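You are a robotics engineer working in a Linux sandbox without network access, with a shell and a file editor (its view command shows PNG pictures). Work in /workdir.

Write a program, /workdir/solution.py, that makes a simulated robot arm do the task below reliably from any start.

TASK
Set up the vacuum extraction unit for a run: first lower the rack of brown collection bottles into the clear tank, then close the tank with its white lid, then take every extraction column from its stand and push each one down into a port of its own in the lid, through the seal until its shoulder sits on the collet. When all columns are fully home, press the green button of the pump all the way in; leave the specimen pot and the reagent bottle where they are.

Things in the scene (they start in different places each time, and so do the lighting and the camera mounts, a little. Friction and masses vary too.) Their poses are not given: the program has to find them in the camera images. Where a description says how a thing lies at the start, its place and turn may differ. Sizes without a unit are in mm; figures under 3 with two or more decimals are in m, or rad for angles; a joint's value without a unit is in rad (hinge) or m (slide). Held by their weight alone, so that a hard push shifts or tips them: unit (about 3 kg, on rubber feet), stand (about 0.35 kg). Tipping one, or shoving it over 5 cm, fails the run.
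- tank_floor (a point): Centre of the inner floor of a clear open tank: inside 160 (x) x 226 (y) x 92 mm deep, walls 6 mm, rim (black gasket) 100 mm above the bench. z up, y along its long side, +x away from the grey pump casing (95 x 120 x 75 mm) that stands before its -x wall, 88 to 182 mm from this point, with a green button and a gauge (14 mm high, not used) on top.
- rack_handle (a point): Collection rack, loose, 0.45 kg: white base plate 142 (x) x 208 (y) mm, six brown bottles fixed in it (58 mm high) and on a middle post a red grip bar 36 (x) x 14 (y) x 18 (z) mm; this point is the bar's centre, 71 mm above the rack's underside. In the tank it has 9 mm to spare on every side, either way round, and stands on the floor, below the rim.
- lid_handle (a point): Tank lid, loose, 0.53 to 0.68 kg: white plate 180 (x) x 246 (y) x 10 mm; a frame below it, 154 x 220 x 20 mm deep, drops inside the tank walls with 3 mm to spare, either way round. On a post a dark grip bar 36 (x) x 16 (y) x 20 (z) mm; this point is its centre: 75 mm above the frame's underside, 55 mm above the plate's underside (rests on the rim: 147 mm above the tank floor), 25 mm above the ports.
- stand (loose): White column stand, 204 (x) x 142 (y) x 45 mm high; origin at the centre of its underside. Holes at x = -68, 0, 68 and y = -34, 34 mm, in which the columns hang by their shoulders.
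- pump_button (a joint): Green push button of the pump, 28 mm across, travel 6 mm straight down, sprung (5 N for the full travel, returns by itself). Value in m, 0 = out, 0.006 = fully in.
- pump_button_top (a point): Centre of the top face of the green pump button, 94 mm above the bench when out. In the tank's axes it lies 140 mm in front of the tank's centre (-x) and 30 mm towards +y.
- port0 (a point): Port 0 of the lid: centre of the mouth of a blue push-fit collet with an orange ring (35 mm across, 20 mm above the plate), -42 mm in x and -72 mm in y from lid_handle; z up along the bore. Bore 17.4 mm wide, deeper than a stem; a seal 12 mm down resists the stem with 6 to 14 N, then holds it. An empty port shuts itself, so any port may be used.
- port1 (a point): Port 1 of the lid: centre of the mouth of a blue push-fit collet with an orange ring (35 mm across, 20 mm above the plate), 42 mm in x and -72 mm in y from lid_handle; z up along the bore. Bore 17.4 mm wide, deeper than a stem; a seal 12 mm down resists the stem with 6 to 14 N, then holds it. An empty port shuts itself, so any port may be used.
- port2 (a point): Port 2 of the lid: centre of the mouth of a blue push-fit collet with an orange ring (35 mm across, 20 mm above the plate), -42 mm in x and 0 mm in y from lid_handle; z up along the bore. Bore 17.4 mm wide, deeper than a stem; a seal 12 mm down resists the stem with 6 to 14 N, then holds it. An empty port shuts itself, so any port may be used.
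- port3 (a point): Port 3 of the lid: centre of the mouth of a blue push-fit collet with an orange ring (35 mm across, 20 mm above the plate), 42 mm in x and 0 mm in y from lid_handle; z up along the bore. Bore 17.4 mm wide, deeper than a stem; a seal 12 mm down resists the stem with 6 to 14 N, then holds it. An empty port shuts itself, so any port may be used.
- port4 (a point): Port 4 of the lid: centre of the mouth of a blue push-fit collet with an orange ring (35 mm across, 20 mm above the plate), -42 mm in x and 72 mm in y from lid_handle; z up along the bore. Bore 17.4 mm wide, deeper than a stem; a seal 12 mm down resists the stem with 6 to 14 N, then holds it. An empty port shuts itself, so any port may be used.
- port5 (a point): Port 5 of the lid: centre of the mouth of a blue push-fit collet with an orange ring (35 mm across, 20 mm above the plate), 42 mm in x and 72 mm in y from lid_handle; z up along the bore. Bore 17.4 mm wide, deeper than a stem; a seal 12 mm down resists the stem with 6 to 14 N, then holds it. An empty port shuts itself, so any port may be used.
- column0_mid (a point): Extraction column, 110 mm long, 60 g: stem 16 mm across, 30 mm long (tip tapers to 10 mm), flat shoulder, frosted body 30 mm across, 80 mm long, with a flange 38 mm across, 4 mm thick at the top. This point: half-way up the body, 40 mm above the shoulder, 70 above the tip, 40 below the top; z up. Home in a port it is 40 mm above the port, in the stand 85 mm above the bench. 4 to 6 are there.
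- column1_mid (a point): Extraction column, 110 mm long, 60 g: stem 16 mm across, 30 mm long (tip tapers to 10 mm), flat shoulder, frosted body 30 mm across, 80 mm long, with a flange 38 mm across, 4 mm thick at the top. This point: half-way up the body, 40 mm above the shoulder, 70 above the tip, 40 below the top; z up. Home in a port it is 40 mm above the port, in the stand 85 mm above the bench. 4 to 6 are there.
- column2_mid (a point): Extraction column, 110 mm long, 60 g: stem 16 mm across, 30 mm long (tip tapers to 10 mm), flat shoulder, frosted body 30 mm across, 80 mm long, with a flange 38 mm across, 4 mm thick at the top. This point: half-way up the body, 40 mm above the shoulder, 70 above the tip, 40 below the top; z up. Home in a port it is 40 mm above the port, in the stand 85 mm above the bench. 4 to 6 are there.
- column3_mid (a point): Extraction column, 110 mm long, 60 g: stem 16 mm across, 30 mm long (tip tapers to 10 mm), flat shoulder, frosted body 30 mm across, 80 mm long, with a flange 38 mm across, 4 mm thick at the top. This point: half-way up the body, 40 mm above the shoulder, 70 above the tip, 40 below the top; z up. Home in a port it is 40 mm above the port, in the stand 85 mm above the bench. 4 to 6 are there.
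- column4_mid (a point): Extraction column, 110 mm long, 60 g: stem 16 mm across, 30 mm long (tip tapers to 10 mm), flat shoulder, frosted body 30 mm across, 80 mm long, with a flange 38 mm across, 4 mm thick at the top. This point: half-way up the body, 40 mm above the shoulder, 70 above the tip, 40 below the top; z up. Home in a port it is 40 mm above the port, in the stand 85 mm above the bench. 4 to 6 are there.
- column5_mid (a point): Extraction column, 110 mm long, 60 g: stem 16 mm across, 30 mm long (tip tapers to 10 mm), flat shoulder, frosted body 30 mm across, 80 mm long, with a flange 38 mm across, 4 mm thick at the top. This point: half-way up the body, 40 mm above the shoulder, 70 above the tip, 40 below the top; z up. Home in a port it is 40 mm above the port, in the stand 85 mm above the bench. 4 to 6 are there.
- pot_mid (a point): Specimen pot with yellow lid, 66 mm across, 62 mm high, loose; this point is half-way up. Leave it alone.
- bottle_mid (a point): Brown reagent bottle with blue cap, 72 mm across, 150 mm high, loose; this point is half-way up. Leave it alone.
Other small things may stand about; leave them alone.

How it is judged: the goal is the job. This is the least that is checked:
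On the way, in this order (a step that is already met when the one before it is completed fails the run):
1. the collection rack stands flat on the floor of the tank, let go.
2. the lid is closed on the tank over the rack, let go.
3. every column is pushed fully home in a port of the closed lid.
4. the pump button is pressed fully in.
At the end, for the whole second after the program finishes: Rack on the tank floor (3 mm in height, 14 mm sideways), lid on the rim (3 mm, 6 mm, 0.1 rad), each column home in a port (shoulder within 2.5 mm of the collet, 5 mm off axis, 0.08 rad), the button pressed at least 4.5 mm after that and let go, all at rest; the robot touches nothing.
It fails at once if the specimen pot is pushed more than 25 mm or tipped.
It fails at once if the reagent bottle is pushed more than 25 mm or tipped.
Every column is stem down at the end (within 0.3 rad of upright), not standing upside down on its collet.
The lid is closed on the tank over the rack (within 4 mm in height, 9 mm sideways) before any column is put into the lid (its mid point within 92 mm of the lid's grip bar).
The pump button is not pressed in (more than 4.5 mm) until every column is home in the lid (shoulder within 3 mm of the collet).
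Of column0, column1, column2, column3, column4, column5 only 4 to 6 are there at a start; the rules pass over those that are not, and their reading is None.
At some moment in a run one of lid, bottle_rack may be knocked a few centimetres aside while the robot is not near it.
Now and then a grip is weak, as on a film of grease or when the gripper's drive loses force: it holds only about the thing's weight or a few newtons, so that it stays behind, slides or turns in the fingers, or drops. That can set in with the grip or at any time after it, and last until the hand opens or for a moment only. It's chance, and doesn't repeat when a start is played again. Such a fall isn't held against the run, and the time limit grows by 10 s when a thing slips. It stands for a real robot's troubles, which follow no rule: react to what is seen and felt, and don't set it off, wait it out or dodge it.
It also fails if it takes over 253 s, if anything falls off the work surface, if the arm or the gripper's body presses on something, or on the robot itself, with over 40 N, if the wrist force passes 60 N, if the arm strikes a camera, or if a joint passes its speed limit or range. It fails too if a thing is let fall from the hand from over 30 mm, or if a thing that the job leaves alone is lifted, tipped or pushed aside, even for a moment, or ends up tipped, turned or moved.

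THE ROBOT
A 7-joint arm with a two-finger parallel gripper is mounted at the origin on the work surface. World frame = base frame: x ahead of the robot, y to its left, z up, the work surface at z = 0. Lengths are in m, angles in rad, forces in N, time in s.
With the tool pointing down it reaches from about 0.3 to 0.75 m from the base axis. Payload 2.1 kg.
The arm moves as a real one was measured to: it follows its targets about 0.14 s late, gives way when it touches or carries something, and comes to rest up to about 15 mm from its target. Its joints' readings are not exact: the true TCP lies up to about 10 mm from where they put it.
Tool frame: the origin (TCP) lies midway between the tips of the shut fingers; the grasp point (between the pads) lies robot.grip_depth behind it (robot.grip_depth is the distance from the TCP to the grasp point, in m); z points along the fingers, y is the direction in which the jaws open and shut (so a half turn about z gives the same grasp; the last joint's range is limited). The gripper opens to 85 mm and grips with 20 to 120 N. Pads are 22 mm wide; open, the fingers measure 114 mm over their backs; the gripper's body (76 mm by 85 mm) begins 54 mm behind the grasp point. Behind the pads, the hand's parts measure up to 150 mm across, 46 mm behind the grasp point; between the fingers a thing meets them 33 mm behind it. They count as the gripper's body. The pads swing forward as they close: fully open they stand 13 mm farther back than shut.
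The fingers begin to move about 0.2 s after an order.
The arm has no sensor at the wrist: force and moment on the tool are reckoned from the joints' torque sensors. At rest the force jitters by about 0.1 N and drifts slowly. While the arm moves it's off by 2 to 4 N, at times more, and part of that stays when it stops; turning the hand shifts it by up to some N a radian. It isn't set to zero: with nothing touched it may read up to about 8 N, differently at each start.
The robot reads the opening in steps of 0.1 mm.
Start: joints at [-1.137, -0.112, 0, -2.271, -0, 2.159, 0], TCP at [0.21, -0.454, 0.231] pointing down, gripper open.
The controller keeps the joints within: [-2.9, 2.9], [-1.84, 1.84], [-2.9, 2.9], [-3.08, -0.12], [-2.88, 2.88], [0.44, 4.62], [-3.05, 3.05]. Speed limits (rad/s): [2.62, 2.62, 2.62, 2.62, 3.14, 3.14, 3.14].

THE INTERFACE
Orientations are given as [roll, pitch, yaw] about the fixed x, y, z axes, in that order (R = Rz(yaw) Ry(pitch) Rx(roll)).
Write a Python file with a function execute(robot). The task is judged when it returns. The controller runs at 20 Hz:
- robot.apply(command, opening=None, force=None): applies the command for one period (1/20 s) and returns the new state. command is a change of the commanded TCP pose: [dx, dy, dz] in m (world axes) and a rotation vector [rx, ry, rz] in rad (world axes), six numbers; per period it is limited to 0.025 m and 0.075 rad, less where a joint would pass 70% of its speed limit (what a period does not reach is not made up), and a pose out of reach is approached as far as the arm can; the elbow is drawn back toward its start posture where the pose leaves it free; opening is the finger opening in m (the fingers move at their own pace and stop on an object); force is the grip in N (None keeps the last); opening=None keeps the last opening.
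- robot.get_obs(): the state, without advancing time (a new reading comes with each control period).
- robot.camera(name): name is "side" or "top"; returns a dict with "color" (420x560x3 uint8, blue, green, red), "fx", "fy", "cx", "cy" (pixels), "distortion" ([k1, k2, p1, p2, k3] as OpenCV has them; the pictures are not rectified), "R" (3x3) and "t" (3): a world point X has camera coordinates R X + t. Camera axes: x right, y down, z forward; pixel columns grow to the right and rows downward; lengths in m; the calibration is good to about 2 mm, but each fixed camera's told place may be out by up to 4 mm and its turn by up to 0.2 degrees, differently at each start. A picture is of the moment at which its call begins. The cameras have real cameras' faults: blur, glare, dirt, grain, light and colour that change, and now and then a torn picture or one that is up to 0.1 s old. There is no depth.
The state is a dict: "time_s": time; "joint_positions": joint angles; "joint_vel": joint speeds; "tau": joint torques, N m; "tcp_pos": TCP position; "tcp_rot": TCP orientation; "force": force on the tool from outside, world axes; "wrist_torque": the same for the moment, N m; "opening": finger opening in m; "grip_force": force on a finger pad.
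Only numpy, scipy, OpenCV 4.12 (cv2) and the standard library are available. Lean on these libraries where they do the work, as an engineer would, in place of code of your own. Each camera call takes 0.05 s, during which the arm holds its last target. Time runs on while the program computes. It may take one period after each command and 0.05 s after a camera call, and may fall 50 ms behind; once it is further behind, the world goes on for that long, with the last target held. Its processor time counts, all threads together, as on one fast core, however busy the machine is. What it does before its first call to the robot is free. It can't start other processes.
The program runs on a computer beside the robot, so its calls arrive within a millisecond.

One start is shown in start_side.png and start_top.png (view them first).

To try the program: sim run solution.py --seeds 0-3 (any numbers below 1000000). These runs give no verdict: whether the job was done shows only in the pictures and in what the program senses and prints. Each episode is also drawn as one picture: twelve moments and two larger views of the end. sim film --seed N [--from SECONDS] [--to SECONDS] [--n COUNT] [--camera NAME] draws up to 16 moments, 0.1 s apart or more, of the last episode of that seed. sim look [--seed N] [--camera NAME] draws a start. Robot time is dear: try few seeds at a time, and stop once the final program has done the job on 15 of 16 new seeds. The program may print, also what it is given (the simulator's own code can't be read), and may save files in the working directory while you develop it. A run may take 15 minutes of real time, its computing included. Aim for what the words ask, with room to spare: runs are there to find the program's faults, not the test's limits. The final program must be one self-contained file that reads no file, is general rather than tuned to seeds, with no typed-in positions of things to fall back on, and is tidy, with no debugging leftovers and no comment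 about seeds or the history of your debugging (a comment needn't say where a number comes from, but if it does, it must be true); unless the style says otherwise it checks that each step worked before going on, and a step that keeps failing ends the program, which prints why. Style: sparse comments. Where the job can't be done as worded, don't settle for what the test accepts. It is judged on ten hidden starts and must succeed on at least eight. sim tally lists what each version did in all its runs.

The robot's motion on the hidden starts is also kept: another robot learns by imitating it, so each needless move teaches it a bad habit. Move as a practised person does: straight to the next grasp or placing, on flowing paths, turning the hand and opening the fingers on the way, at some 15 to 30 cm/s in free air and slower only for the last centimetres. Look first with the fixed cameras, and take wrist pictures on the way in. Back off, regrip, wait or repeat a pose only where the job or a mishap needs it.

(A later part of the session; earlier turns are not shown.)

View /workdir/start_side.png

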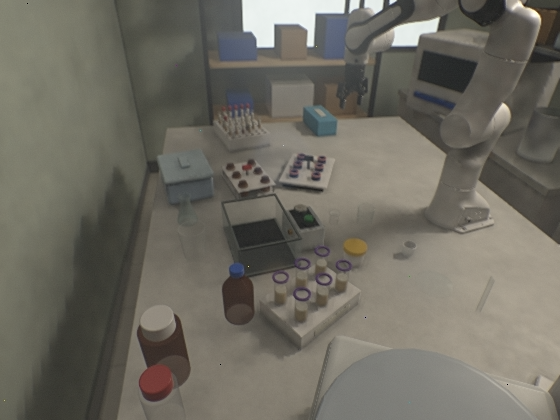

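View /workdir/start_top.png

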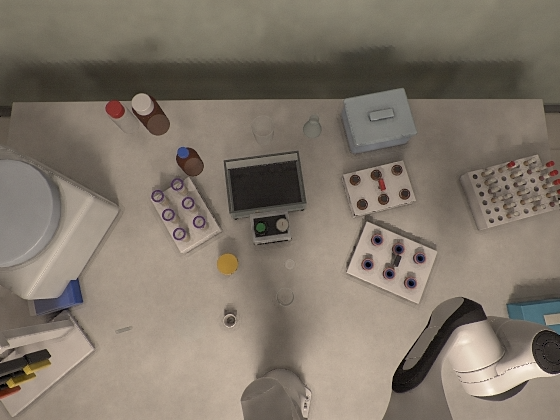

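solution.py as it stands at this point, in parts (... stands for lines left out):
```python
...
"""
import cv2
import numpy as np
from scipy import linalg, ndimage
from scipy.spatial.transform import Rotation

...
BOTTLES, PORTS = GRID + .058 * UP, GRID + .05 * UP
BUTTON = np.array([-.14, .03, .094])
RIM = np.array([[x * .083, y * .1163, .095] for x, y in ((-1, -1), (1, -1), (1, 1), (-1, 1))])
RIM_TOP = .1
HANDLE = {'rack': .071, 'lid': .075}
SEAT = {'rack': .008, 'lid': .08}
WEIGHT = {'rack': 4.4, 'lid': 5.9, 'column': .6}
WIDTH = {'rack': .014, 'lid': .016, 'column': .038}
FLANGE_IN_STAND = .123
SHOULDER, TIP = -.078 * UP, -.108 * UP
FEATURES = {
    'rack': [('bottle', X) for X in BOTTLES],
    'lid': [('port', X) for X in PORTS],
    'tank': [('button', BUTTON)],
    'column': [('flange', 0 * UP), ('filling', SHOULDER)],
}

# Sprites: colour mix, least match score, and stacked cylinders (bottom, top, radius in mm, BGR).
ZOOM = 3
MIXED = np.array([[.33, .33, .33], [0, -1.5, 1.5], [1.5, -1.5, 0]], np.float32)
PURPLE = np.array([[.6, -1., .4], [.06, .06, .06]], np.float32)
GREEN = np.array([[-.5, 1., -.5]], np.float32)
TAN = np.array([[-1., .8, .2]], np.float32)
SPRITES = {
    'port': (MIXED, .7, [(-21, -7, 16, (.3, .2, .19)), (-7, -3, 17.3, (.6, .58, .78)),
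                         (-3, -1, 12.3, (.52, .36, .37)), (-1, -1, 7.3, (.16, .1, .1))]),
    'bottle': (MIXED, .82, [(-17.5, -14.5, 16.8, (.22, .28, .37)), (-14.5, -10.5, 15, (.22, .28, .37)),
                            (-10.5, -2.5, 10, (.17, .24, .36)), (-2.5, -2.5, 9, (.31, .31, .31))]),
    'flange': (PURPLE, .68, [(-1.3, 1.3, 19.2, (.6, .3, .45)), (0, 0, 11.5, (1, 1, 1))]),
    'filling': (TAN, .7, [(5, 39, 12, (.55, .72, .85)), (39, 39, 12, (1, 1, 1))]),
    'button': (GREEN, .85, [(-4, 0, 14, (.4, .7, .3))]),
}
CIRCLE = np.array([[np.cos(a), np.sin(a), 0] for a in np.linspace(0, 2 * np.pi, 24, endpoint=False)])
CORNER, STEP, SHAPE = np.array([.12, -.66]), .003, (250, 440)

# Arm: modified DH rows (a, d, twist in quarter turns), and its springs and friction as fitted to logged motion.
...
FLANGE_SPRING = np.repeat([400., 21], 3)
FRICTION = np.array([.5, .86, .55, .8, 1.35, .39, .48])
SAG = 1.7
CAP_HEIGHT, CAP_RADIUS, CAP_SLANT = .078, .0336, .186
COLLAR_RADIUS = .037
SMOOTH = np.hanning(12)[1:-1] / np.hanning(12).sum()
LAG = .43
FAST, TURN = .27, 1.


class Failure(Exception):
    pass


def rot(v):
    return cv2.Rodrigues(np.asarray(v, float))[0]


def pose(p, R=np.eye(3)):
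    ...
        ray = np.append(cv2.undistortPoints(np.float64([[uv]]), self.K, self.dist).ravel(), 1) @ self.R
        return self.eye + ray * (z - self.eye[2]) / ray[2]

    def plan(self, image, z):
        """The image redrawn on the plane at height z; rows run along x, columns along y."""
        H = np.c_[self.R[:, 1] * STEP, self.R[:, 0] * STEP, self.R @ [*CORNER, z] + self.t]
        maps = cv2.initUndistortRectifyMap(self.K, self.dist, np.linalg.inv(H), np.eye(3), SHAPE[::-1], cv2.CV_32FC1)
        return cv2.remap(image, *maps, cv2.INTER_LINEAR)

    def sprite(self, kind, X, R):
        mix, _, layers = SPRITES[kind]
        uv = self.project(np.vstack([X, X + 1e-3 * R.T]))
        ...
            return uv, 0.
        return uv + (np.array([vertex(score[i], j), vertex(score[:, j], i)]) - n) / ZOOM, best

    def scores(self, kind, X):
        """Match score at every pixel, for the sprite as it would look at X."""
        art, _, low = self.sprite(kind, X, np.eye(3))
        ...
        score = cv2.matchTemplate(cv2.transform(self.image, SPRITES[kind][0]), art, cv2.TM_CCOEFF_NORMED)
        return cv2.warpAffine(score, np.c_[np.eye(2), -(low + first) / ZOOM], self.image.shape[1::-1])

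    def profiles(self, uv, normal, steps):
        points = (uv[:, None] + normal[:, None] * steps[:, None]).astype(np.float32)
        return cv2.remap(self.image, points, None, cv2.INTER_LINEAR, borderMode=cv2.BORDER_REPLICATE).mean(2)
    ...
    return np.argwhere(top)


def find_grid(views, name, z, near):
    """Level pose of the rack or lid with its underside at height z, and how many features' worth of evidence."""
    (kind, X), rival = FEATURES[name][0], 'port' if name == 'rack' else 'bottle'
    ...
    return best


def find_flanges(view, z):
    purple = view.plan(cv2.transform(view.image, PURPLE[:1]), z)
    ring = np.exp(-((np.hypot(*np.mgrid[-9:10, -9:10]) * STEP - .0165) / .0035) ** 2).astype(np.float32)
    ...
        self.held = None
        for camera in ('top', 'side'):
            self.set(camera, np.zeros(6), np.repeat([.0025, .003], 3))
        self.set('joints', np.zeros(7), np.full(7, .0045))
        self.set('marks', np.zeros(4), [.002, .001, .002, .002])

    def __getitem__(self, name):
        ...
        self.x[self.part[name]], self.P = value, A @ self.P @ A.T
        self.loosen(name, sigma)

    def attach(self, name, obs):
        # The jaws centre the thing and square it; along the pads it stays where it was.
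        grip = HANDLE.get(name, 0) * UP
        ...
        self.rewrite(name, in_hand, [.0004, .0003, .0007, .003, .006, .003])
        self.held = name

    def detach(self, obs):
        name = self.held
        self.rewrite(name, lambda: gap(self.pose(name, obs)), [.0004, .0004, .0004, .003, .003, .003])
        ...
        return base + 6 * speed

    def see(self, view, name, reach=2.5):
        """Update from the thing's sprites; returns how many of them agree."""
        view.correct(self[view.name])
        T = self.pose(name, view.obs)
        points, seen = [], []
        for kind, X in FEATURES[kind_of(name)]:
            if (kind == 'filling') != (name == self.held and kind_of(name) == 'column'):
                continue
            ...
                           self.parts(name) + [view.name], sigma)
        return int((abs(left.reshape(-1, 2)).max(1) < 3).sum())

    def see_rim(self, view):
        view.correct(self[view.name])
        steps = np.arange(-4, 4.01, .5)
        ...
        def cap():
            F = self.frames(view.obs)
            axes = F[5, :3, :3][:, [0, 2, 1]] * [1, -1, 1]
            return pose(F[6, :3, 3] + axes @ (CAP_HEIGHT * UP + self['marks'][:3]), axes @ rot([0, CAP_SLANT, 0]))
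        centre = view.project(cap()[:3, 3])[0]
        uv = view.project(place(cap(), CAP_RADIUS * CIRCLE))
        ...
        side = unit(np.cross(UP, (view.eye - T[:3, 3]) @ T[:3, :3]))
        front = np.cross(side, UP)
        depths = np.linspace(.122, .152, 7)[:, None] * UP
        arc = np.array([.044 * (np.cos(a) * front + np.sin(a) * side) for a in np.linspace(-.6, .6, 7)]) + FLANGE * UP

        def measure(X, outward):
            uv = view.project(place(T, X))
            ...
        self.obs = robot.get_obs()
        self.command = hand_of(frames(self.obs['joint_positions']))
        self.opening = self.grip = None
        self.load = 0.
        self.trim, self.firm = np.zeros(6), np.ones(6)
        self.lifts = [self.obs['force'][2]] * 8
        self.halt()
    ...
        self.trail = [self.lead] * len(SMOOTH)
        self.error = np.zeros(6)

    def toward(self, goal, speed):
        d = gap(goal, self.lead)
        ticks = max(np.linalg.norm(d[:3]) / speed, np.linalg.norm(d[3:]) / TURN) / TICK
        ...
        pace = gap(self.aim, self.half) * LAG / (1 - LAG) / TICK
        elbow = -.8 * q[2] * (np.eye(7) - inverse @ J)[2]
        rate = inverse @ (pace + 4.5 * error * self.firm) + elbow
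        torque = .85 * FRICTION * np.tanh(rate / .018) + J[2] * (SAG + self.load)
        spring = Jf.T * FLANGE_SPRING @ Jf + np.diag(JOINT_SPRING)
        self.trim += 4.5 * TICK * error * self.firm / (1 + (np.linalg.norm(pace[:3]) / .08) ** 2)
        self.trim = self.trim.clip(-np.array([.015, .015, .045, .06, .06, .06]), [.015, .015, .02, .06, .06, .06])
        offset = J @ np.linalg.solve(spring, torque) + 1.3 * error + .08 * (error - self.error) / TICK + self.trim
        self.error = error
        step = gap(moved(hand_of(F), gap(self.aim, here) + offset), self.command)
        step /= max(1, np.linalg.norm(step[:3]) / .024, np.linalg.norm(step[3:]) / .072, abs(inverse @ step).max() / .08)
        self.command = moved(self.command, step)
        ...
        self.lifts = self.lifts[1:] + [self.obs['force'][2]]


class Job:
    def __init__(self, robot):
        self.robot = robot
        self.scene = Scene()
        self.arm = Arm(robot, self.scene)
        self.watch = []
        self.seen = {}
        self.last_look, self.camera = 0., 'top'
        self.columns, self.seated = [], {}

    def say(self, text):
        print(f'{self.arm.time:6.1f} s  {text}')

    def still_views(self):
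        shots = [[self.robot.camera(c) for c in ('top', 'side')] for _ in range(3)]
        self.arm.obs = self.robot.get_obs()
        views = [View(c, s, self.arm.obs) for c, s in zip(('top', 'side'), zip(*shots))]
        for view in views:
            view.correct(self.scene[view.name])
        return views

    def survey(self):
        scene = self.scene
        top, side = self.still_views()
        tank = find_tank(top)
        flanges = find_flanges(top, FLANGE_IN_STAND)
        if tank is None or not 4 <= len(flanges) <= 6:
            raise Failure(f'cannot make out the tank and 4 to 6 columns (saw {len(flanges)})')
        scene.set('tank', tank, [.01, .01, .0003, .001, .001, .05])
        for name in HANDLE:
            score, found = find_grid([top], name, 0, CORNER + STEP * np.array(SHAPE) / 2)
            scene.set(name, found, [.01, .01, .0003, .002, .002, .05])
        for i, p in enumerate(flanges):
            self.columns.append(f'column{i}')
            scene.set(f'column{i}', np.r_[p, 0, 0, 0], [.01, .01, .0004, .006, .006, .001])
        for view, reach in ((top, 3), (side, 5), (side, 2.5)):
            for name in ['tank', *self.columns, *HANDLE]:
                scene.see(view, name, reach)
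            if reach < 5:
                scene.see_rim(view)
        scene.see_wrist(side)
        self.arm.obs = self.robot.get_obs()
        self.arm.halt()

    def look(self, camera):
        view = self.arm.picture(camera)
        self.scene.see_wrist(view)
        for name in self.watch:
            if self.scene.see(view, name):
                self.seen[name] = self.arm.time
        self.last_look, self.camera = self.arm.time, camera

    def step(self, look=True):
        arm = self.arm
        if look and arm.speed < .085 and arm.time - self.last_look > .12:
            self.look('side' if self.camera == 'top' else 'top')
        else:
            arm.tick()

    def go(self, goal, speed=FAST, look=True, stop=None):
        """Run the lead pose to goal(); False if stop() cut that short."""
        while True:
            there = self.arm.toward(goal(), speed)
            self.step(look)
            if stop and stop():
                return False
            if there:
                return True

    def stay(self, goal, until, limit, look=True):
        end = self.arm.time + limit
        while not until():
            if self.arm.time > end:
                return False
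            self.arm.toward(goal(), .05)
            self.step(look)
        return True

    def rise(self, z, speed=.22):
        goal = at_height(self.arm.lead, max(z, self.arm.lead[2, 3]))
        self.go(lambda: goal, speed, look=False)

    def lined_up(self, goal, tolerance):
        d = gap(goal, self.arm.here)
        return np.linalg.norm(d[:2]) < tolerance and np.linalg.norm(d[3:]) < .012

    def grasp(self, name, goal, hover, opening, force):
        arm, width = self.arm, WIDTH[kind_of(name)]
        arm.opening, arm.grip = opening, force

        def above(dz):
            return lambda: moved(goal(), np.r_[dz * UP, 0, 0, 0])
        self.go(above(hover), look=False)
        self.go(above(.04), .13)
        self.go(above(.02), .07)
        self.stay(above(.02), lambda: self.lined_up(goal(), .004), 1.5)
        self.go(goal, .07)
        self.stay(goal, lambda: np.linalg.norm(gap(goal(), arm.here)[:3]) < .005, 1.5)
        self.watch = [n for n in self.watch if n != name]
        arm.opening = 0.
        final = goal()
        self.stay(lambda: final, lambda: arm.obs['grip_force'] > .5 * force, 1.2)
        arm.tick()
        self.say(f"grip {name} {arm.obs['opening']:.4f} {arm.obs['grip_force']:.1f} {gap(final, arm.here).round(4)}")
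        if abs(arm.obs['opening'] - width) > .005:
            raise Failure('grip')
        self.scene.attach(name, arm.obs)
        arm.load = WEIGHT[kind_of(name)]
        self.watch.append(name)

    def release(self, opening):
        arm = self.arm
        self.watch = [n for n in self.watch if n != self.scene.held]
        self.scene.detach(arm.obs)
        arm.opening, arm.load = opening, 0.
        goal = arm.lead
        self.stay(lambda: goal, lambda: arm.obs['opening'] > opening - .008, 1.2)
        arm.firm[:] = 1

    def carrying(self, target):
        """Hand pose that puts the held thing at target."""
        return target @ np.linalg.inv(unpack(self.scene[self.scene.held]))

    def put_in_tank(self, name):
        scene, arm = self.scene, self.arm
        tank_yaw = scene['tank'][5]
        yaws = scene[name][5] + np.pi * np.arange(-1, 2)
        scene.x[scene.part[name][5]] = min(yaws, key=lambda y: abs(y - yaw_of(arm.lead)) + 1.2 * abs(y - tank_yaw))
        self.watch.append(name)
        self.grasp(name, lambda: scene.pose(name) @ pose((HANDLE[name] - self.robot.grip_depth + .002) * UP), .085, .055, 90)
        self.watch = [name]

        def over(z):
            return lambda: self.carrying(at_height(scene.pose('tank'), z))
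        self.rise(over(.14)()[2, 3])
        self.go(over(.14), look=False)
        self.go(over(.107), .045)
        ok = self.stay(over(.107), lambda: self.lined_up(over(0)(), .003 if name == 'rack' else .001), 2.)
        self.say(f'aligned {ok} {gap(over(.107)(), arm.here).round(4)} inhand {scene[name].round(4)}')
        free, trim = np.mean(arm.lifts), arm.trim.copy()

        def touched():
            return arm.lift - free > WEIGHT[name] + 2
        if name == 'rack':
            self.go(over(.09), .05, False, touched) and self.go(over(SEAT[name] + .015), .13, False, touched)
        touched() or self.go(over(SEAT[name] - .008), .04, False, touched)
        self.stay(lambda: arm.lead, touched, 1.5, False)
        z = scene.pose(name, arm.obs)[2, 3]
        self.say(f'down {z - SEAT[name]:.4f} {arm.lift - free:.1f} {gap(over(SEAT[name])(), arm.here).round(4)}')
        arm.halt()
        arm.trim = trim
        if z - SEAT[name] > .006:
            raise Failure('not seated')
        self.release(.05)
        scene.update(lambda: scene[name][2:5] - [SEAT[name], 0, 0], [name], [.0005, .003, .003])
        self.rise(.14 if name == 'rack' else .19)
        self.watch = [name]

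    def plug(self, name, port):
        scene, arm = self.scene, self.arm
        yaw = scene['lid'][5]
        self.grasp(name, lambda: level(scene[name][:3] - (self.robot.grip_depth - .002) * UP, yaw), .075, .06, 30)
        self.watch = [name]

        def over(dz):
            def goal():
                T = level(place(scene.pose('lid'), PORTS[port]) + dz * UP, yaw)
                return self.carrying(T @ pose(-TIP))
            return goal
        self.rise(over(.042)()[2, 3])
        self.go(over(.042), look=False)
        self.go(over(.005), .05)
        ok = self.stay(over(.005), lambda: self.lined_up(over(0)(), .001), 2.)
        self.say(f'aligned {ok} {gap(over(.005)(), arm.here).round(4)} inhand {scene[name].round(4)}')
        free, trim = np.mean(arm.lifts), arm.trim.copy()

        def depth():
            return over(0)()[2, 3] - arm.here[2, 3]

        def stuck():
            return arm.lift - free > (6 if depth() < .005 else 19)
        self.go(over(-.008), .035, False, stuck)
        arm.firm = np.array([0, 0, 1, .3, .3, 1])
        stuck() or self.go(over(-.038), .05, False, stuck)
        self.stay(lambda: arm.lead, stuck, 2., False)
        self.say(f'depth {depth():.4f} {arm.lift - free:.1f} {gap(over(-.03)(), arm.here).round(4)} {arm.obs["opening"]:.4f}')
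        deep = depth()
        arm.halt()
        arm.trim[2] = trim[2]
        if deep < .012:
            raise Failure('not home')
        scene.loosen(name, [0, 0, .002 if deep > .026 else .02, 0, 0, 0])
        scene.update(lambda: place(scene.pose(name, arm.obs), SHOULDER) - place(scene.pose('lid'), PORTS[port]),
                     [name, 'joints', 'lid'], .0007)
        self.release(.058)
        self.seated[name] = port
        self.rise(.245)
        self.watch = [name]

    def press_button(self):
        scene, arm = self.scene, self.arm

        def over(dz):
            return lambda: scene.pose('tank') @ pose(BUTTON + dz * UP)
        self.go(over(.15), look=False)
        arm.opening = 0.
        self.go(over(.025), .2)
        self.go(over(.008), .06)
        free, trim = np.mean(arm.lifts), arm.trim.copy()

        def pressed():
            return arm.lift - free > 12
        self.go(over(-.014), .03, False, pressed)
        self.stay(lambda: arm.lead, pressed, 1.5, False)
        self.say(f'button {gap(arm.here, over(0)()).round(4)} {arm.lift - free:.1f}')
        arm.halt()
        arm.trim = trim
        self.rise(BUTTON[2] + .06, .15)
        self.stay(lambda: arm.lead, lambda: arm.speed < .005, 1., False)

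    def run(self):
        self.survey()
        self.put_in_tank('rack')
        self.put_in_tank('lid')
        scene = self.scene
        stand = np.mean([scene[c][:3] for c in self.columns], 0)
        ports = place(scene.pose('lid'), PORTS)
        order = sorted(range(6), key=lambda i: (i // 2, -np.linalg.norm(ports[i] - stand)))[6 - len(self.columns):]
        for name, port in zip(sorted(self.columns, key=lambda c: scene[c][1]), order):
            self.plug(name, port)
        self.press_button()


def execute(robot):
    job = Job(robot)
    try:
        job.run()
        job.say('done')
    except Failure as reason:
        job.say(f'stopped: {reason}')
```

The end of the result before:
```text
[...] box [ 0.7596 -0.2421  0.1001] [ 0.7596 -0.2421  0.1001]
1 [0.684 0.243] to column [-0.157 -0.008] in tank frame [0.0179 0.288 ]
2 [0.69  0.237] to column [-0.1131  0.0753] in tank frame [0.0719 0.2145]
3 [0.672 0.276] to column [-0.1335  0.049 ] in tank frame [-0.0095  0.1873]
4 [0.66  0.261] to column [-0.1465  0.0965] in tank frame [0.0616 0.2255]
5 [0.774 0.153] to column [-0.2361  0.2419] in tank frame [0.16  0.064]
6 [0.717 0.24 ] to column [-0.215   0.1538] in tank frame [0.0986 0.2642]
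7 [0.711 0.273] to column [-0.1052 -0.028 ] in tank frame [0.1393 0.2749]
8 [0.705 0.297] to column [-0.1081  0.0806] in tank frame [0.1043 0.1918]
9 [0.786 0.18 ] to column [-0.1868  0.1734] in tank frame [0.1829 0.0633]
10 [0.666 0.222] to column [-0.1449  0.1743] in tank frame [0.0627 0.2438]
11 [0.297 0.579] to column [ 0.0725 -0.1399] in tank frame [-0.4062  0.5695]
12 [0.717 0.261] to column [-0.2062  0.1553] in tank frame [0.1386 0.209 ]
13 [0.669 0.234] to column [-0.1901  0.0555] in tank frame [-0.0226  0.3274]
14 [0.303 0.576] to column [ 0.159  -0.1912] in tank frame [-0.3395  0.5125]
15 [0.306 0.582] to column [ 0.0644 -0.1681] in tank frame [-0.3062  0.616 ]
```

```bash
cd /workdir; cp solution.py dev/v1.py; python3 - <<'E'
s=open('solution.py').read()
def rep(a,b,n=1):
    global s
    assert s.count(a)>=1,a
    s=s.replace(a,b)
def between(a,b,new):
    global s
    i=s.index(a);j=s.index(b,i) if b else len(s);s=s[:i]+new+s[j:]
rep("from scipy import linalg, ndimage","from scipy import linalg, ndimage, optimize")
between("RIM_TOP = .1","# Sprites",'''HANDLE = {'rack': .071, 'lid': .075}
SEAT = {'rack': .008, 'lid': .08}
WEIGHT = {'rack': 4.4, 'lid': 5.9, 'column': .6}
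WIDTH = {'rack': .014, 'lid': .016, 'column': .038}
MIDDLE, SHOULDER, TIP = -.042 * UP, -.078 * UP, -.108 * UP
IN_STAND, STEM, BODY = .123, .03, .03
FEATURES = {'rack': ('bottle', BOTTLES), 'lid': ('port', PORTS), 'tank': ('button', BUTTON[None]),
            'column': ('flange', np.zeros((1, 3)))}
CIRCLE = np.array([[np.cos(a), np.sin(a), 0] for a in np.linspace(0, 2 * np.pi, 24, endpoint=False)])
PURPLE_RING = .017 * CIRCLE[::2]
TAN_FILLING = np.array([[x, 0, z] for x in np.linspace(-.0105, .0105, 4) for z in np.linspace(-.08, -.044, 6)])

''')
rep("TAN = np.array([[-1., .8, .2]], np.float32)\n","")
between("    'filling':","    'button'","")
between("}\nCIRCLE","CORNER, STEP","}\n")
between("CAP_HEIGHT,","SMOOTH =",'''CAP, CAP_RADIUS, CAP_SLANT = np.array([-.0016, -.0004, .079]), .0336, .186
COLLAR_TOP, COLLAR_RADIUS = .096, .037
''')
rep("(CAP_HEIGHT * UP + self","(CAP + self")
rep("np.linspace(-.6, .6, 7)]) + FLANGE * UP","np.linspace(-.6, .6, 7)])\n        arc += COLLAR_TOP * UP")
rep("np.full(7, .0045))","[.006, .007, .005, .006, .004, .004, .004])")
rep("[.002, .001, .002, .002]","[.001, .0007, .0012, .001]")
rep("FAST, TURN = .27, 1.\n","FAST, TURN = .27, 1.\nPUSH, TRIES = 19., 6\n")
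rep('''class Failure(Exception):
    pass
''','''class Failure(Exception):
    """Ends the program."""


class Mishap(Exception):
    """The step is tried again."""
''')
between("    def plan(self, image, z):","    def sprite",'''    def plan(self, image, z, corner=CORNER, shape=SHAPE):
        """The image redrawn on the plane at height z; rows run along x, columns along y."""
        H = np.c_[self.R[:, 1] * STEP, self.R[:, 0] * STEP, self.R @ [*corner, z] + self.t]
        maps = cv2.initUndistortRectifyMap(self.K, self.dist, np.linalg.inv(H), np.eye(3), shape[::-1], cv2.CV_32FC1)
        return cv2.remap(image, *maps, cv2.INTER_LINEAR)

    def window(self, X, size):
        u, v = np.round(self.project(X)[0].clip(40, [520, 380])).astype(int)
        return np.s_[max(v - size, 0):v + size, max(u - size, 0):u + size]

    def sample(self, image, poses, X):
        """Sum of the image over the points X, for each of a stack of poses."""
        uv = self.project((poses[:, :3, :3] @ X.T + poses[:, :3, 3:]).transpose(0, 2, 1).reshape(-1, 3))
        return cv2.remap(image, uv.reshape(len(poses), -1, 2).astype(np.float32), None, cv2.INTER_LINEAR).sum(1)

    def blank(self, image, X):
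        cv2.fillConvexPoly(image, cv2.convexHull(np.round(self.project(X) * 8).astype(np.int32)), 0, cv2.LINE_8, 3)

''')
between("    def scores(self","    def profiles",'''    def scores(self, kind, X, size):
        """Match score at every pixel around X."""
        art, _, low = self.sprite(kind, X, np.eye(3))
        first, box = (-low % ZOOM).astype(int), self.window(X, size)
        art = np.ascontiguousarray(art[first[1]::ZOOM, first[0]::ZOOM])
        score = cv2.matchTemplate(cv2.transform(self.image[box], SPRITES[kind][0]), art, cv2.TM_CCOEFF_NORMED)
        shift = [box[1].start, box[0].start] - (low + first) / ZOOM
        return cv2.warpAffine(score, np.c_[np.eye(2), shift], self.image.shape[1::-1])

    def evidence(self, name, X, size):
        """Per pixel, 0 to 1: a bottle of the rack or a port of the lid, and not the other of the two."""
        kinds = ('bottle', 'port') if name == 'rack' else ('port', 'bottle')
        own, other = (cv2.dilate(self.scores(kind, X, size), np.ones((3, 3), np.uint8)) for kind in kinds)
        weight = np.where(own > cv2.dilate(other, np.ones((3, 3), np.uint8)) - .02, 1, .4).astype(np.float32)
        return cv2.GaussianBlur(np.clip((own - .5) / .35, 0, 1) * weight, (0, 0), .6)

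    def tints(self, X, size, others):
        """Evidence around X for (+) and against (-) a column's purple and tan; 0 where other columns are."""
        box = self.window(X, size)
        b, g, r = cv2.split(cv2.GaussianBlur(self.image[box], (0, 0), .7))
        light = (b + g + r) / 3
        A, chroma = np.dstack([np.ones_like(light), light, *np.indices(light.shape) / size]), np.dstack([b - g, r - g])
        a, c = A[::size // 14, ::size // 14].reshape(-1, 4), chroma[::size // 14, ::size // 14].reshape(-1, 2)
        weight = np.ones((len(a), 1))
        for _ in range(5):
            neutral = np.linalg.lstsq(a * weight, c * weight, rcond=None)[0]
            weight = 1 / np.sqrt(1 + ((a @ neutral - c) ** 2).sum(1, keepdims=True) / .02 ** 2)
        blue, red = np.moveaxis((chroma - A @ neutral) / (light + .3)[..., None], 2, 0)
        purple, tan = np.full((2, *self.image.shape[:2]), -.45, np.float32)
        purple[box] += np.clip(np.minimum(blue, 1.6 * red) / .1, 0, 1)
        tan[box] += np.clip(np.minimum(-blue, 2 * red) / .1, 0, 1)
        for T in others:
            self.blank(purple, place(T, .021 * CIRCLE))
            self.blank(tan, place(T, np.vstack([.0135 * CIRCLE + z * UP for z in (-.077, -.042)])))
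        return purple, tan

''')
between("def find_grid","def find_flanges",'''def stack(p, angles):
    """Poses from rows of positions and of roll, pitch, yaw."""
    T = np.tile(np.eye(4), (len(p), 1, 1))
    T[:, :3, :3], T[:, :3, 3] = Rotation.from_euler('xyz', angles).as_matrix(), p
    return T


def best_of(score, bounds):
    found = optimize.differential_evolution(lambda x: -score(x.T), bounds, popsize=30, maxiter=60, tol=1e-3, seed=0,
                                            polish=False, vectorized=True, updating='deferred')
    return -found.fun, found.x


def spread(plan, points, yaw):
    """At each cell of the plan, the sum of the plan over the points turned by yaw."""
    rows, columns = plan.shape
    padded = cv2.copyMakeBorder(plan, 32, 32, 32, 32, cv2.BORDER_CONSTANT, value=0)
    shifts = np.round((points @ rot(yaw * UP).T)[:, :2] / STEP).astype(int) + 32
    return sum(padded[i:i + rows, j:j + columns] for i, j in shifts)


def find_grid(view, name, z, near=None):
    """Score and level pose of the rack or lid with its underside at height z."""
    corner, shape, size = (CORNER, SHAPE, 280) if near is None else (near - 60 * STEP, (120, 120), 85)
    centre = np.append(corner + STEP * np.array(shape) / 2, z + FEATURES[name][1][0, 2])
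    plan = view.plan(view.evidence(name, centre, size), centre[2], corner, shape)
    best = 0, level(centre, 0)
    for yaw in np.arange(-np.pi / 2, np.pi / 2, .04):
        _, score, _, (j, i) = cv2.minMaxLoc(spread(plan, GRID, yaw))
        if score > best[0]:
            best = score, level([*corner + STEP * np.array([i, j]), z], yaw)
    return best


def find_tumbled(views, name):
    """Score and pose of the rack or lid wherever it has come to rest, level or not."""
    top, marks = views[0], FEATURES[name][1]
    _, T = max((find_grid(top, name, z) for z in (0, .05, .1)), key=lambda found: found[0])
    centre = place(T, marks.mean(0))
    maps = [cv2.GaussianBlur(view.evidence(name, centre, 100), (0, 0), .8) for view in views]
    ray = (centre - top.eye) / (centre - top.eye)[2]

    def poses(x):
        p = centre + ray * (x[:, 2:3] + marks[0, 2] - centre[2]) + x[:, :3] * [1, 1, 0]
        return stack(p, x[:, 3:] + yaw_of(T) * UP) @ pose(-marks.mean(0))
    score, x = best_of(lambda x: sum(v.sample(m, poses(x), marks) for v, m in zip(views, maps)) - abs(x[:, 3:5]).sum(1),
                       [(-.02, .02), (-.02, .02), (-.003, .13), (-.6, .6), (-.6, .6), (-.2, .2)])
    return score, poses(x[None])[0]


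def find_lying(views, before, others, ports):
    """Score and pose of a fallen column; colours that were there in the earlier views do not count."""
    top, centre = views[0], np.append(CORNER + STEP * np.array(SHAPE) / 2, 0)
    maps = []
    for view, old in zip(views, before):
        purple, tan = view.tints(centre, 220, others)
        for now, then in zip((purple, tan), old.tints(centre, 220, [])):
            now[(cv2.dilate(then, np.ones((3, 3), np.uint8)) > 0) & (now > 0)] = 0
        for p in ports:
            view.blank(purple, p + np.vstack([.019 * CIRCLE, .019 * CIRCLE - .02 * UP]))
        maps.append((purple, tan))
    purple, tan = (view for view in (top.plan(m + .45, .03) for m in maps[0]))
    bar = np.array([[.042, y, 0] for y in np.linspace(-.015, .015, 5)])
    patch = np.array([[x, y, 0] for x in (-.028, -.016, -.004) for y in (-.007, .007)])
    purple = cv2.dilate(purple, np.ones((3, 3), np.uint8))
    yaws = np.arange(-np.pi, np.pi, .15)
    fits = [cv2.minMaxLoc(spread(purple, bar, yaw) * spread(tan, patch, yaw)) for yaw in yaws]
    k = np.argmax([fit[1] for fit in fits])
    middle = np.append(CORNER + STEP * np.array(fits[k][3][::-1]), .03)
    ray = (middle - top.eye) / (middle - top.eye)[2]
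    filling = np.vstack([.008 * CIRCLE[::4] + z * UP for z in (-.073, -.063, -.053, -.043)])

    def poses(x):
        p = middle + ray * (x[:, 2:3] - middle[2]) + x[:, :3] * [1, 1, 0]
        return stack(p, np.c_[0 * x[:, 3], np.pi / 2 - x[:, 3], yaws[k] + x[:, 4]]) @ pose(-MIDDLE)

    def score(x):
        T = poses(x)
        return sum(v.sample(m[0], T, PURPLE_RING) + .6 * v.sample(m[1], T, filling) for v, m in zip(views, maps)) - 8 * x[:, 2]
    value, x = best_of(score, [(-.015, .015), (-.015, .015), (.015, .17), (-.8, .8), (-.5, .5)])
    return value, poses(x[None])[0]


''')
rep("    purple, tan = (view for view in (top.plan(m + .45, .03) for m in maps[0]))","    purple, tan = (top.plan(m + .45, .03) for m in maps[0])")
between("    def attach","    def detach",'''    def attach(self, name, obs, grip):
        # The jaws centre the thing and square it; along the pads its grip point stays where it was.
        def in_hand():
            T = np.linalg.inv(self.hand(obs)) @ unpack(self[name])
            tilt = np.array([0, np.arctan2(T[0, 2], T[2, 2]), 0])
            return np.r_[place(T, grip) * [1, 0, 1] - rot(tilt) @ grip, tilt]
        self.rewrite(name, in_hand, [.0004, .0003, .0007, .003, .006, .003])
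        self.held = name

''')
between("        points, seen = [], []\n        for kind, X in FEATURES","    def see_rim",'''        kind, marks = FEATURES[kind_of(name)]
        seen, scores = map(np.array, zip(*[view.match(kind, X, reach, T[:3, :3]) for X in place(T, marks)]))
        good = scores > SPRITES[kind][1]
        if good.sum() < min(3, len(marks)):
            return False

        def miss():
            return (view.project(place(self.pose(name, view.obs), marks), self[view.name]) - seen)[good].ravel()
        left = self.update(miss, self.parts(name) + [view.name], self.pixel_noise(view, .3) if name == self.held else .3)
        return (abs(left.reshape(-1, 2)).max(1) < 3).sum() >= min(3, len(marks))

    def slid(self, view, others):
        """The held thing's pose in the hand if the picture clearly shows it slid or turned there, else None."""
        name, hand = self.held, self.hand(view.obs)
        now, grip = unpack(self[name]), HANDLE.get(name, 0) * UP
        x, z, pitch = (a.ravel() for a in np.meshgrid(place(now, grip)[0] + np.arange(-2, 3) * .002,
                                                      np.arange(-.006, .034, .0015), np.arange(-.36, .361, .015)))
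        poses = np.concatenate([[now], stack(np.c_[x, 0 * x, z], np.outer(pitch, [0, 1, 0])) @ pose(-grip)])
        world = hand @ poses
        if name in HANDLE:
            marks = FEATURES[name][1]
            score = 3 * view.sample(view.evidence(name, place(world[0], marks[0] * UP), 60), world, marks) - 5
        else:
            finger = place(hand, np.array([[u, v, w] for u in (-.011, .011) for v in (.018, .031) for w in (0, .07)]))
            score = 0
            for tint, X, weight in zip(view.tints(place(world[0], MIDDLE), 42, others), (PURPLE_RING, TAN_FILLING), (.7, 1)):
                view.blank(tint, finger)
                score += weight * view.sample(tint, world, X)
        score[1:] -= .5 * ((x - x.mean()) / .004) ** 2
        if score.max() < max(2.5, score[0] + 3):
            return None
        chance = np.exp((score[1:] - score.max()) / .35)
        x, z, pitch = np.array([x, z, pitch]) @ chance / chance.sum()
        return unpack([x, 0, z, 0, pitch, 0]) @ pose(-grip)

''')
rep("returns how many of them agree","True if they agree with its pose")
rep("        self.load = 0.\n        self.trim","        self.load, self.unloaded = 0., None\n        self.trim")
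rep('''    def toward(self''','''    def brake(self):
        self.lead = moved(self.aim, gap(self.aim, self.half))
        self.trail = [self.lead] * len(SMOOTH)

    def toward(self''')
between("        torque = .85","        self.error = error\n",'''        load = self.load if self.unloaded is None else .7 * min(self.unloaded - self.lift, 0)
        torque = .85 * FRICTION * np.tanh(rate / .018) + J[2] * (SAG + load)
        spring = Jf.T * FLANGE_SPRING @ Jf + np.diag(JOINT_SPRING)
        calm = 1 / (1 + (np.linalg.norm(pace[:3]) / .08) ** 2)
        self.trim += 4.5 * TICK * error * self.firm * calm
        self.trim = self.trim.clip(-np.array([.015, .015, .03, .06, .06, .06]), [.015, .015, .02, .06, .06, .06])
        feedback = (.5 + .5 * calm) * (1.2 * error + .07 * (error - self.error) / TICK)
        offset = J @ np.linalg.solve(spring, torque) + feedback + self.trim
''')
between("class Job:",None,'''class Job:
    def __init__(self, robot):
        self.robot = robot
        self.scene = Scene()
        self.arm = Arm(robot, self.scene)
        self.start = self.arm.here
        self.watch, self.doubt = [], False
        self.last_look, self.looks = 0., 0
        self.width = 0.
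        self.columns, self.port_of, self.home, self.lying = [], {}, set(), set()
        self.first_views, self.free_spot = None, None

    def say(self, text):
        print(f'{self.arm.time:6.1f} s  {text}')

    # Looking

    def still_views(self):
        shots = [[self.robot.camera(c) for c in ('top', 'side')] for _ in range(3)]
        self.arm.obs = self.robot.get_obs()
        views = [View(c, s, self.arm.obs) for c, s in zip(('top', 'side'), zip(*shots))]
        for view in views:
            view.correct(self.scene[view.name])
        return views

    def survey(self):
        scene = self.scene
        for _ in range(3):
            top, side = self.first_views = self.still_views()
            tank, flanges = find_tank(top), find_flanges(top, IN_STAND)
            grids = {name: find_grid(top, name, 0) for name in HANDLE}
            if tank is not None and 4 <= len(flanges) <= 6 and min(score for score, _ in grids.values()) > 2.8:
                break
        else:
            raise Failure('cannot make out the tank, the rack, the lid and 4 to 6 columns')
        scene.set('tank', tank, [.01, .01, .0003, .001, .001, .05])
        for name, (_, T) in grids.items():
            scene.set(name, gap(T), [.01, .01, .0003, .002, .002, .05])
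        for i, p in enumerate(flanges):
            self.columns.append(f'column{i}')
            scene.set(f'column{i}', gap(pose(p)), [.01, .01, .0004, .006, .006, .001])
        for view, reach in ((top, 3), (side, 5), (side, 2.5)):
            for name in ['tank', *self.columns, *HANDLE]:
                scene.see(view, name, reach)
            if reach < 5:
                scene.see_rim(view)
        scene.see_wrist(side)
        self.free_spot = min((scene[name][:2] for name in HANDLE), key=np.linalg.norm)
        self.arm.obs = self.robot.get_obs()
        self.arm.halt()

    def other_columns(self, name):
        return [self.scene.pose(c) for c in self.columns if c != name and c not in self.lying]

    def port(self, index):
        return place(self.scene.pose('lid'), PORTS[index])

    def follow_knock(self, view, name):
        scene = self.scene
        old, marks = scene.pose(name), FEATURES[name][1]
        score, new = find_grid(view, name, 0, old[:2, 3])
        was = view.sample(view.evidence(name, place(old, marks[0] * UP), 60), old[None], marks)[0]
        if score > max(2.8, was + 1.2):
            self.say(f'the {name} has moved')
            turns = np.round((yaw_of(old) - yaw_of(new)) / np.pi)
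            scene.set(name, np.r_[new[:3, 3], 0, 0, yaw_of(new) + turns * np.pi], [.004, .004, .0003, .002, .002, .04])
            scene.see(view, name, 3)
        return score > 2.8

    def check_grip(self, view):
        """Follow a slide or turn in the fingers once two pictures in a row show it."""
        scene, name = self.scene, self.scene.held
        slid = None if name in HANDLE and scene.see(view, name) else scene.slid(view, self.other_columns(name))
        if slid is not None and self.doubt:
            self.say(f'{name} has slipped in the fingers')
            scene.set(name, gap(slid), [.002, .0003, .002, .003, .015, .003])
            if name in HANDLE:
                scene.see(view, name, 3)
        self.doubt = slid is not None and not self.doubt

    def look(self, camera):
        scene, arm = self.scene, self.arm
        view = arm.picture(camera)
        view.correct(scene[camera])
        if arm.speed < .085:
            scene.see_wrist(view)
        for name in self.watch:
            if name == scene.held:
                if camera == 'side' and name not in self.lying:
                    self.check_grip(view)
            elif not scene.see(view, name, 4 if name in self.port_of else 2.5):
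                if name in HANDLE and abs(scene[name][2]) < .003:
                    self.follow_knock(view, name)
        self.last_look, self.looks = arm.time, self.looks + 1

    # Moving

    def step(self, look=True):
        arm, held = self.arm, self.scene.held
        if look and arm.speed < (.085 if held else .14) and arm.time - self.last_look > .12:
            self.look('top' if self.looks % (3 if held else 2) == 2 - (not held) and not self.doubt else 'side')
        else:
            arm.tick()
        if np.linalg.norm(arm.obs['force']) > 38:
            raise Failure('the hand has run into something')
        if held and arm.obs['opening'] < .55 * self.width:
            raise Mishap('lost from the fingers')

    def go(self, goal, speed=FAST, look=False, stop=None):
        """Run the lead pose to goal(); False if stop() cut that short."""
        while not (stop and stop()):
            there = self.arm.toward(goal(), speed)
            self.step(look)
            if there:
                return True
        return False

    def stay(self, goal, until, limit, look=False):
        end = self.arm.time + limit
        while not until():
            if self.arm.time > end:
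                return False
            self.arm.toward(goal(), .08)
            self.step(look)
        return True

    def settle(self):
        self.stay(lambda: self.arm.lead, lambda: np.linalg.norm(gap(self.arm.lead, self.arm.here)[:3]) < .002, 1.2)

    def rise(self, z, speed=.22, stop=None):
        goal = at_height(self.arm.lead, max(z, self.arm.lead[2, 3]))
        return self.go(lambda: goal, speed, stop=stop)

    def line_up(self, goal, tolerance):
        def there():
            d = gap(goal(), self.arm.here)
            return np.linalg.norm(d[:2]) < tolerance and np.linalg.norm(d[3:]) < .015 and not self.doubt
        self.stay(goal, there, 2., True)
        self.doubt = False

    def feel(self, legs, limit):
        """Go along (goal, speed) legs until the upward force has grown by limit(); True if it did."""
        arm = self.arm
        free, trim = np.mean(arm.lifts), arm.trim.copy()

        def met():
            return arm.lift - free > limit()
        if all(self.go(goal, speed, stop=met) for goal, speed in legs):
            self.stay(lambda: arm.lead, met, 1.2)
        touched = met()
        arm.halt()
        arm.trim = trim
        return touched

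    def carrying(self, target):
        """Hand pose that puts the held thing at target."""
        return target @ np.linalg.inv(unpack(self.scene[self.scene.held]))

    def weak(self):
        return self.arm.obs['grip_force'] < .4 * self.arm.grip

    # Gripping

    def reach(self, goal, hover, opening):
        arm = self.arm
        arm.opening = opening

        def above(dz):
            return lambda: goal() @ pose(dz * UP)
        self.go(above(hover))
        self.go(above(.035), .12, True)
        self.line_up(above(.035), .005)
        free = np.median(arm.lifts)

        def blocked():
            return arm.lift - free > 9
        self.go(goal, .075, True, blocked)
        self.stay(goal, lambda: blocked() or np.linalg.norm(gap(goal(), arm.here)[:3]) < .005, 1.5, True)
        if blocked() or np.linalg.norm(gap(goal(), arm.here)[:3]) > .008:
            arm.halt()
            raise Mishap('the fingers cannot get to it')

    def close(self, name, goal, grip, width, force):
        arm = self.arm
        self.watch = [n for n in self.watch if n != name]
        arm.opening, arm.grip, self.width = 0., force, width
        self.stay(lambda: goal, lambda: arm.obs['grip_force'] > .5 * force or arm.obs['opening'] < .5 * width, 1., True)
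        arm.tick()
        if abs(arm.obs['opening'] - width + .002) > .004 or self.weak():
            raise Mishap('no firm grip')
        self.scene.attach(name, arm.obs, grip)
        arm.load = WEIGHT[kind_of(name)]
        self.watch = [name]

    def release(self, opening):
        arm = self.arm
        self.watch, self.doubt = [n for n in self.watch if n != self.scene.held], False
        if self.scene.held:
            self.scene.detach(arm.obs)
        arm.opening, arm.load = opening, 0.
        self.stay(lambda: arm.lead, lambda: arm.obs['opening'] > opening - .012, 1.2, True)
        arm.firm[:] = 1

    def lift_off(self, z, reversible):
        """Lift the held thing; if the grip goes weak within `reversible` of its rest, set it down again."""
        arm, rest = self.arm, self.arm.lead
        if not self.rise(z, stop=lambda: self.weak() and arm.here[2, 3] - rest[2, 3] < reversible):
            arm.brake()
            free = np.median(arm.lifts)
            self.go(lambda: rest, .08, stop=lambda: arm.lift - free > arm.load + 6)
            self.settle()
            raise Mishap('the grip went weak')

    # The steps

    def seated(self, name):
        d = np.linalg.inv(self.scene.pose('tank')) @ self.scene.pose(name, self.arm.obs)
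        return abs(d[2, 3] - SEAT[name]) < .006 and abs(d[:2, 3]).max() < .015 and d[2, 2] > np.cos(.06)

    def put_in_tank(self, name):
        scene, arm = self.scene, self.arm
        turns = [scene.pose(name) @ level(0, a) for a in (0, np.pi)]
        T = min(turns, key=lambda T: abs(gap(T, arm.lead)[5]) + 1.2 * abs(gap(T, scene.pose('tank'))[5]))
        if T is turns[1]:
            scene.set(name, gap(T), [.001, .001, .0003, .002, .002, .01])
        self.watch = [name] if name == 'rack' else ['rack', name]

        def handle():
            return scene.pose(name) @ pose((HANDLE[name] - self.robot.grip_depth) * UP)

        def over(z, aside=(0, 0)):
            return lambda: self.carrying(scene.pose('tank') @ pose([*aside, z]))
        if arm.lead[2, 3] > .24:
            self.go(lambda: at_height(handle(), .26))
        self.reach(handle, .085, .055)
        tilt = np.arccos(min(scene.pose(name)[2, 2], 1))
        self.close(name, handle(), HANDLE[name] * UP, WIDTH[name], 90)
        self.lift_off(max(over(.14)()[2, 3], arm.lead[2, 3] + .03) + .13 * tilt, .1)
        self.go(lambda: at_height(over(.14)(), arm.lead[2, 3]))
        for aside in np.array([[0, 0], [0, 0], [0, 1], [0, -1], [1, 0], [-1, 0]]) * (.007 if name == 'rack' else .0035):
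            self.go(over(.107, aside), .045, True)
            self.line_up(over(.107, aside), .003 if name == 'rack' else .001)
            legs = [(over(.09, aside), .05), (over(SEAT[name] + .02, aside), .13)] if name == 'rack' else []
            touched = self.feel(legs + [(over(SEAT[name] - .006, aside), .04)], lambda: WEIGHT[name] + 1)
            for _ in range(4):
                if not self.seated(name):
                    self.look('side')
            if touched and (self.seated(name) or name == 'rack' and scene.pose(name, arm.obs)[2, 3] < .04):
                break
            self.say(f'the {name} does not go down into the tank')
            self.rise(over(.125)()[2, 3], .08)
        else:
            raise Failure(f'the {name} keeps catching on the tank')
        self.watch = ['lid']
        self.release(.05)
        scene.loosen(name, np.r_[0, 0, scene[name][2:5] - [SEAT[name], 0, 0], 0])
        scene.update(lambda: scene[name][2:5] - [SEAT[name], 0, 0], [name], [.0005, .002, .002])
        self.rise(.14 if name == 'rack' else .19)

    def next_port(self):
        """Rows are filled from the far side, so that no column has to pass over another."""
        stand = np.mean([self.scene[c][:3] for c in self.columns if c not in self.port_of], 0)
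        free = sorted(set(range(6)) - set(self.port_of.values()),
                      key=lambda i: (self.port(i // 2 * 2)[1], -np.linalg.norm(self.port(i) - stand)))
        return free[-(len(self.columns) - len(self.port_of))]

    def carry_height(self, port):
        """Height of the tip above the port for the way there."""
        way = np.linspace(self.arm.lead[:2, 3], self.port(port)[:2], 30)
        passes = [np.linalg.norm(way - self.port(i)[:2], axis=1).min() for i in self.port_of.values()]
        return .105 if min(passes, default=1) < .05 else .044

    def take_upright(self, name):
        scene = self.scene

        def flange():
            return level(scene[name][:3] - self.robot.grip_depth * UP, yaw_of(scene.pose('lid')))
        self.watch = [name, 'lid', *[c for c in self.port_of if c != name][-2:]]
        self.reach(flange, .08, .06)
        self.close(name, flange(), 0 * UP, WIDTH['column'], 30)

    def take_lying(self, name):
        """Lay a fallen column down in the open and take it there at 45 degrees. Returns the hand's yaw for the port."""
        scene, arm = self.scene, self.arm
        T = scene.pose(name)
        middle, axis = place(T, MIDDLE), T[:3, 2]
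        bearing = np.arctan2(middle[1], middle[0])
        yaw = bearing + (np.arctan2(axis[1], axis[0]) - bearing + np.pi / 2) % np.pi - np.pi / 2
        side = np.sign(axis[:2] @ [np.cos(yaw), np.sin(yaw)])
        goal = level(middle - .009 * UP, yaw)
        self.watch = []
        self.go(lambda: level([*middle[:2], .28], yaw))
        self.reach(lambda: goal, .08, .052)
        self.close(name, goal, MIDDLE, BODY, 40)
        self.rise(.27)
        yaw = np.arctan2(*self.free_spot[::-1]) - side * np.pi / 2
        halfway = (middle[:2] + self.free_spot) / 2
        self.go(lambda: level([*halfway, .27], np.arctan2(*halfway[::-1])))
        slope = np.array([0, side * (np.pi / 2 - .05), 0])
        lying = level([*self.free_spot, .017], yaw) @ pose(0, rot(slope)) @ pose(-MIDDLE)

        def over(dz):
            return lambda: moved(self.carrying(lying), np.r_[dz * UP, 0, 0, 0])
        self.go(over(.24))
        self.go(over(.02), .2)
        self.settle()
        if not self.feel([(over(-.01), .025)], lambda: 3):
            raise Failure('no bench under the fallen column')
        scene.loosen(name, [0, 0, .004, 0, 0, 0])
        scene.update(lambda: place(scene.pose(name, arm.obs), MIDDLE)[2:] - .017, [name, 'joints'], .0005)
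        self.release(.05)
        middle = place(scene.pose(name), MIDDLE)
        scene.set(name, gap(level(middle, yaw) @ pose(0, rot(slope)) @ pose(-MIDDLE)), np.full(6, .001))
        goal = level(middle, yaw) @ pose(0, rot([0, side * np.pi / 4, 0])) @ pose(-.008 * UP)
        self.go(lambda: goal, .05)
        self.stay(lambda: goal, lambda: np.linalg.norm(gap(goal, arm.here)[3:]) < .01, 2.)
        self.close(name, goal, MIDDLE, BODY, 50)
        self.rise(.12)
        return yaw_of(scene.pose('lid')) - side * np.pi / 2

    def plug(self, name):
        scene, arm = self.scene, self.arm
        standing = name in self.port_of
        port = self.port_of[name] if standing else self.next_port()
        yaw, aside = yaw_of(scene.pose('lid')), np.zeros(3)

        def over(dz):
            return lambda: self.carrying(level(self.port(port) + aside + dz * UP, yaw) @ pose(-TIP))

        def depth():
            return over(0)()[2, 3] - arm.here[2, 3]
        if name in self.lying:
            yaw, height = self.take_lying(name), .11
            self.go(lambda: pose([*arm.lead[:2, 3], over(height)()[2, 3]], over(0)()[:3, :3]))
        else:
            self.take_upright(name)
            height = self.carry_height(port)
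            if not standing:
                self.lift_off(over(height)()[2, 3], .005)
        if not standing:
            self.go(over(height))
            if height > .05:
                self.go(over(.044), .12)
        for attempt, (dx, dy) in enumerate([(0, 0), (0, 0), (1, 0), (-1, 0), (0, 1), (0, -1), (2, 0), (-2, 0)]):
            aside = rot(yaw * UP) @ [.0045 * dx, .0045 * dy, 0]
            if not standing:
                self.go(over(.004), .045, True)
                self.line_up(over(.004), .001)
            if self.push_home(over, depth, standing) or depth() > .008 or standing:
                break
            self.say(f'{name} has missed the port')
            self.rise(over(.1 if attempt == 0 else .02)()[2, 3], .12)
            if attempt == 0:
                self.settle()
                for _ in range(4):
                    self.look('side')
                self.go(over(.03), .12)
        else:
            raise Failure(f'{name} keeps missing the port')

    def push_home(self, over, depth, standing):
        return False

    def press_button(self):
        scene, arm = self.scene, self.arm

        def over(dz):
            return lambda: scene.pose('tank') @ pose(BUTTON + dz * UP)
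        arm.opening = 0.
        self.go(over(.025), .2)
        self.go(over(.008), .06)
        pressed = self.feel([(over(-.012), .03)], lambda: 11)
        travel = over(0)()[2, 3] - arm.here[2, 3]
        self.say(f'button {travel:.4f}')
        self.rise(BUTTON[2] + .06, .15)
        self.settle()
        if not pressed or not .002 < travel < .011:
            raise Mishap('it did not go in to its stop')
''')
open('solution.py','w').write(s)
E
```

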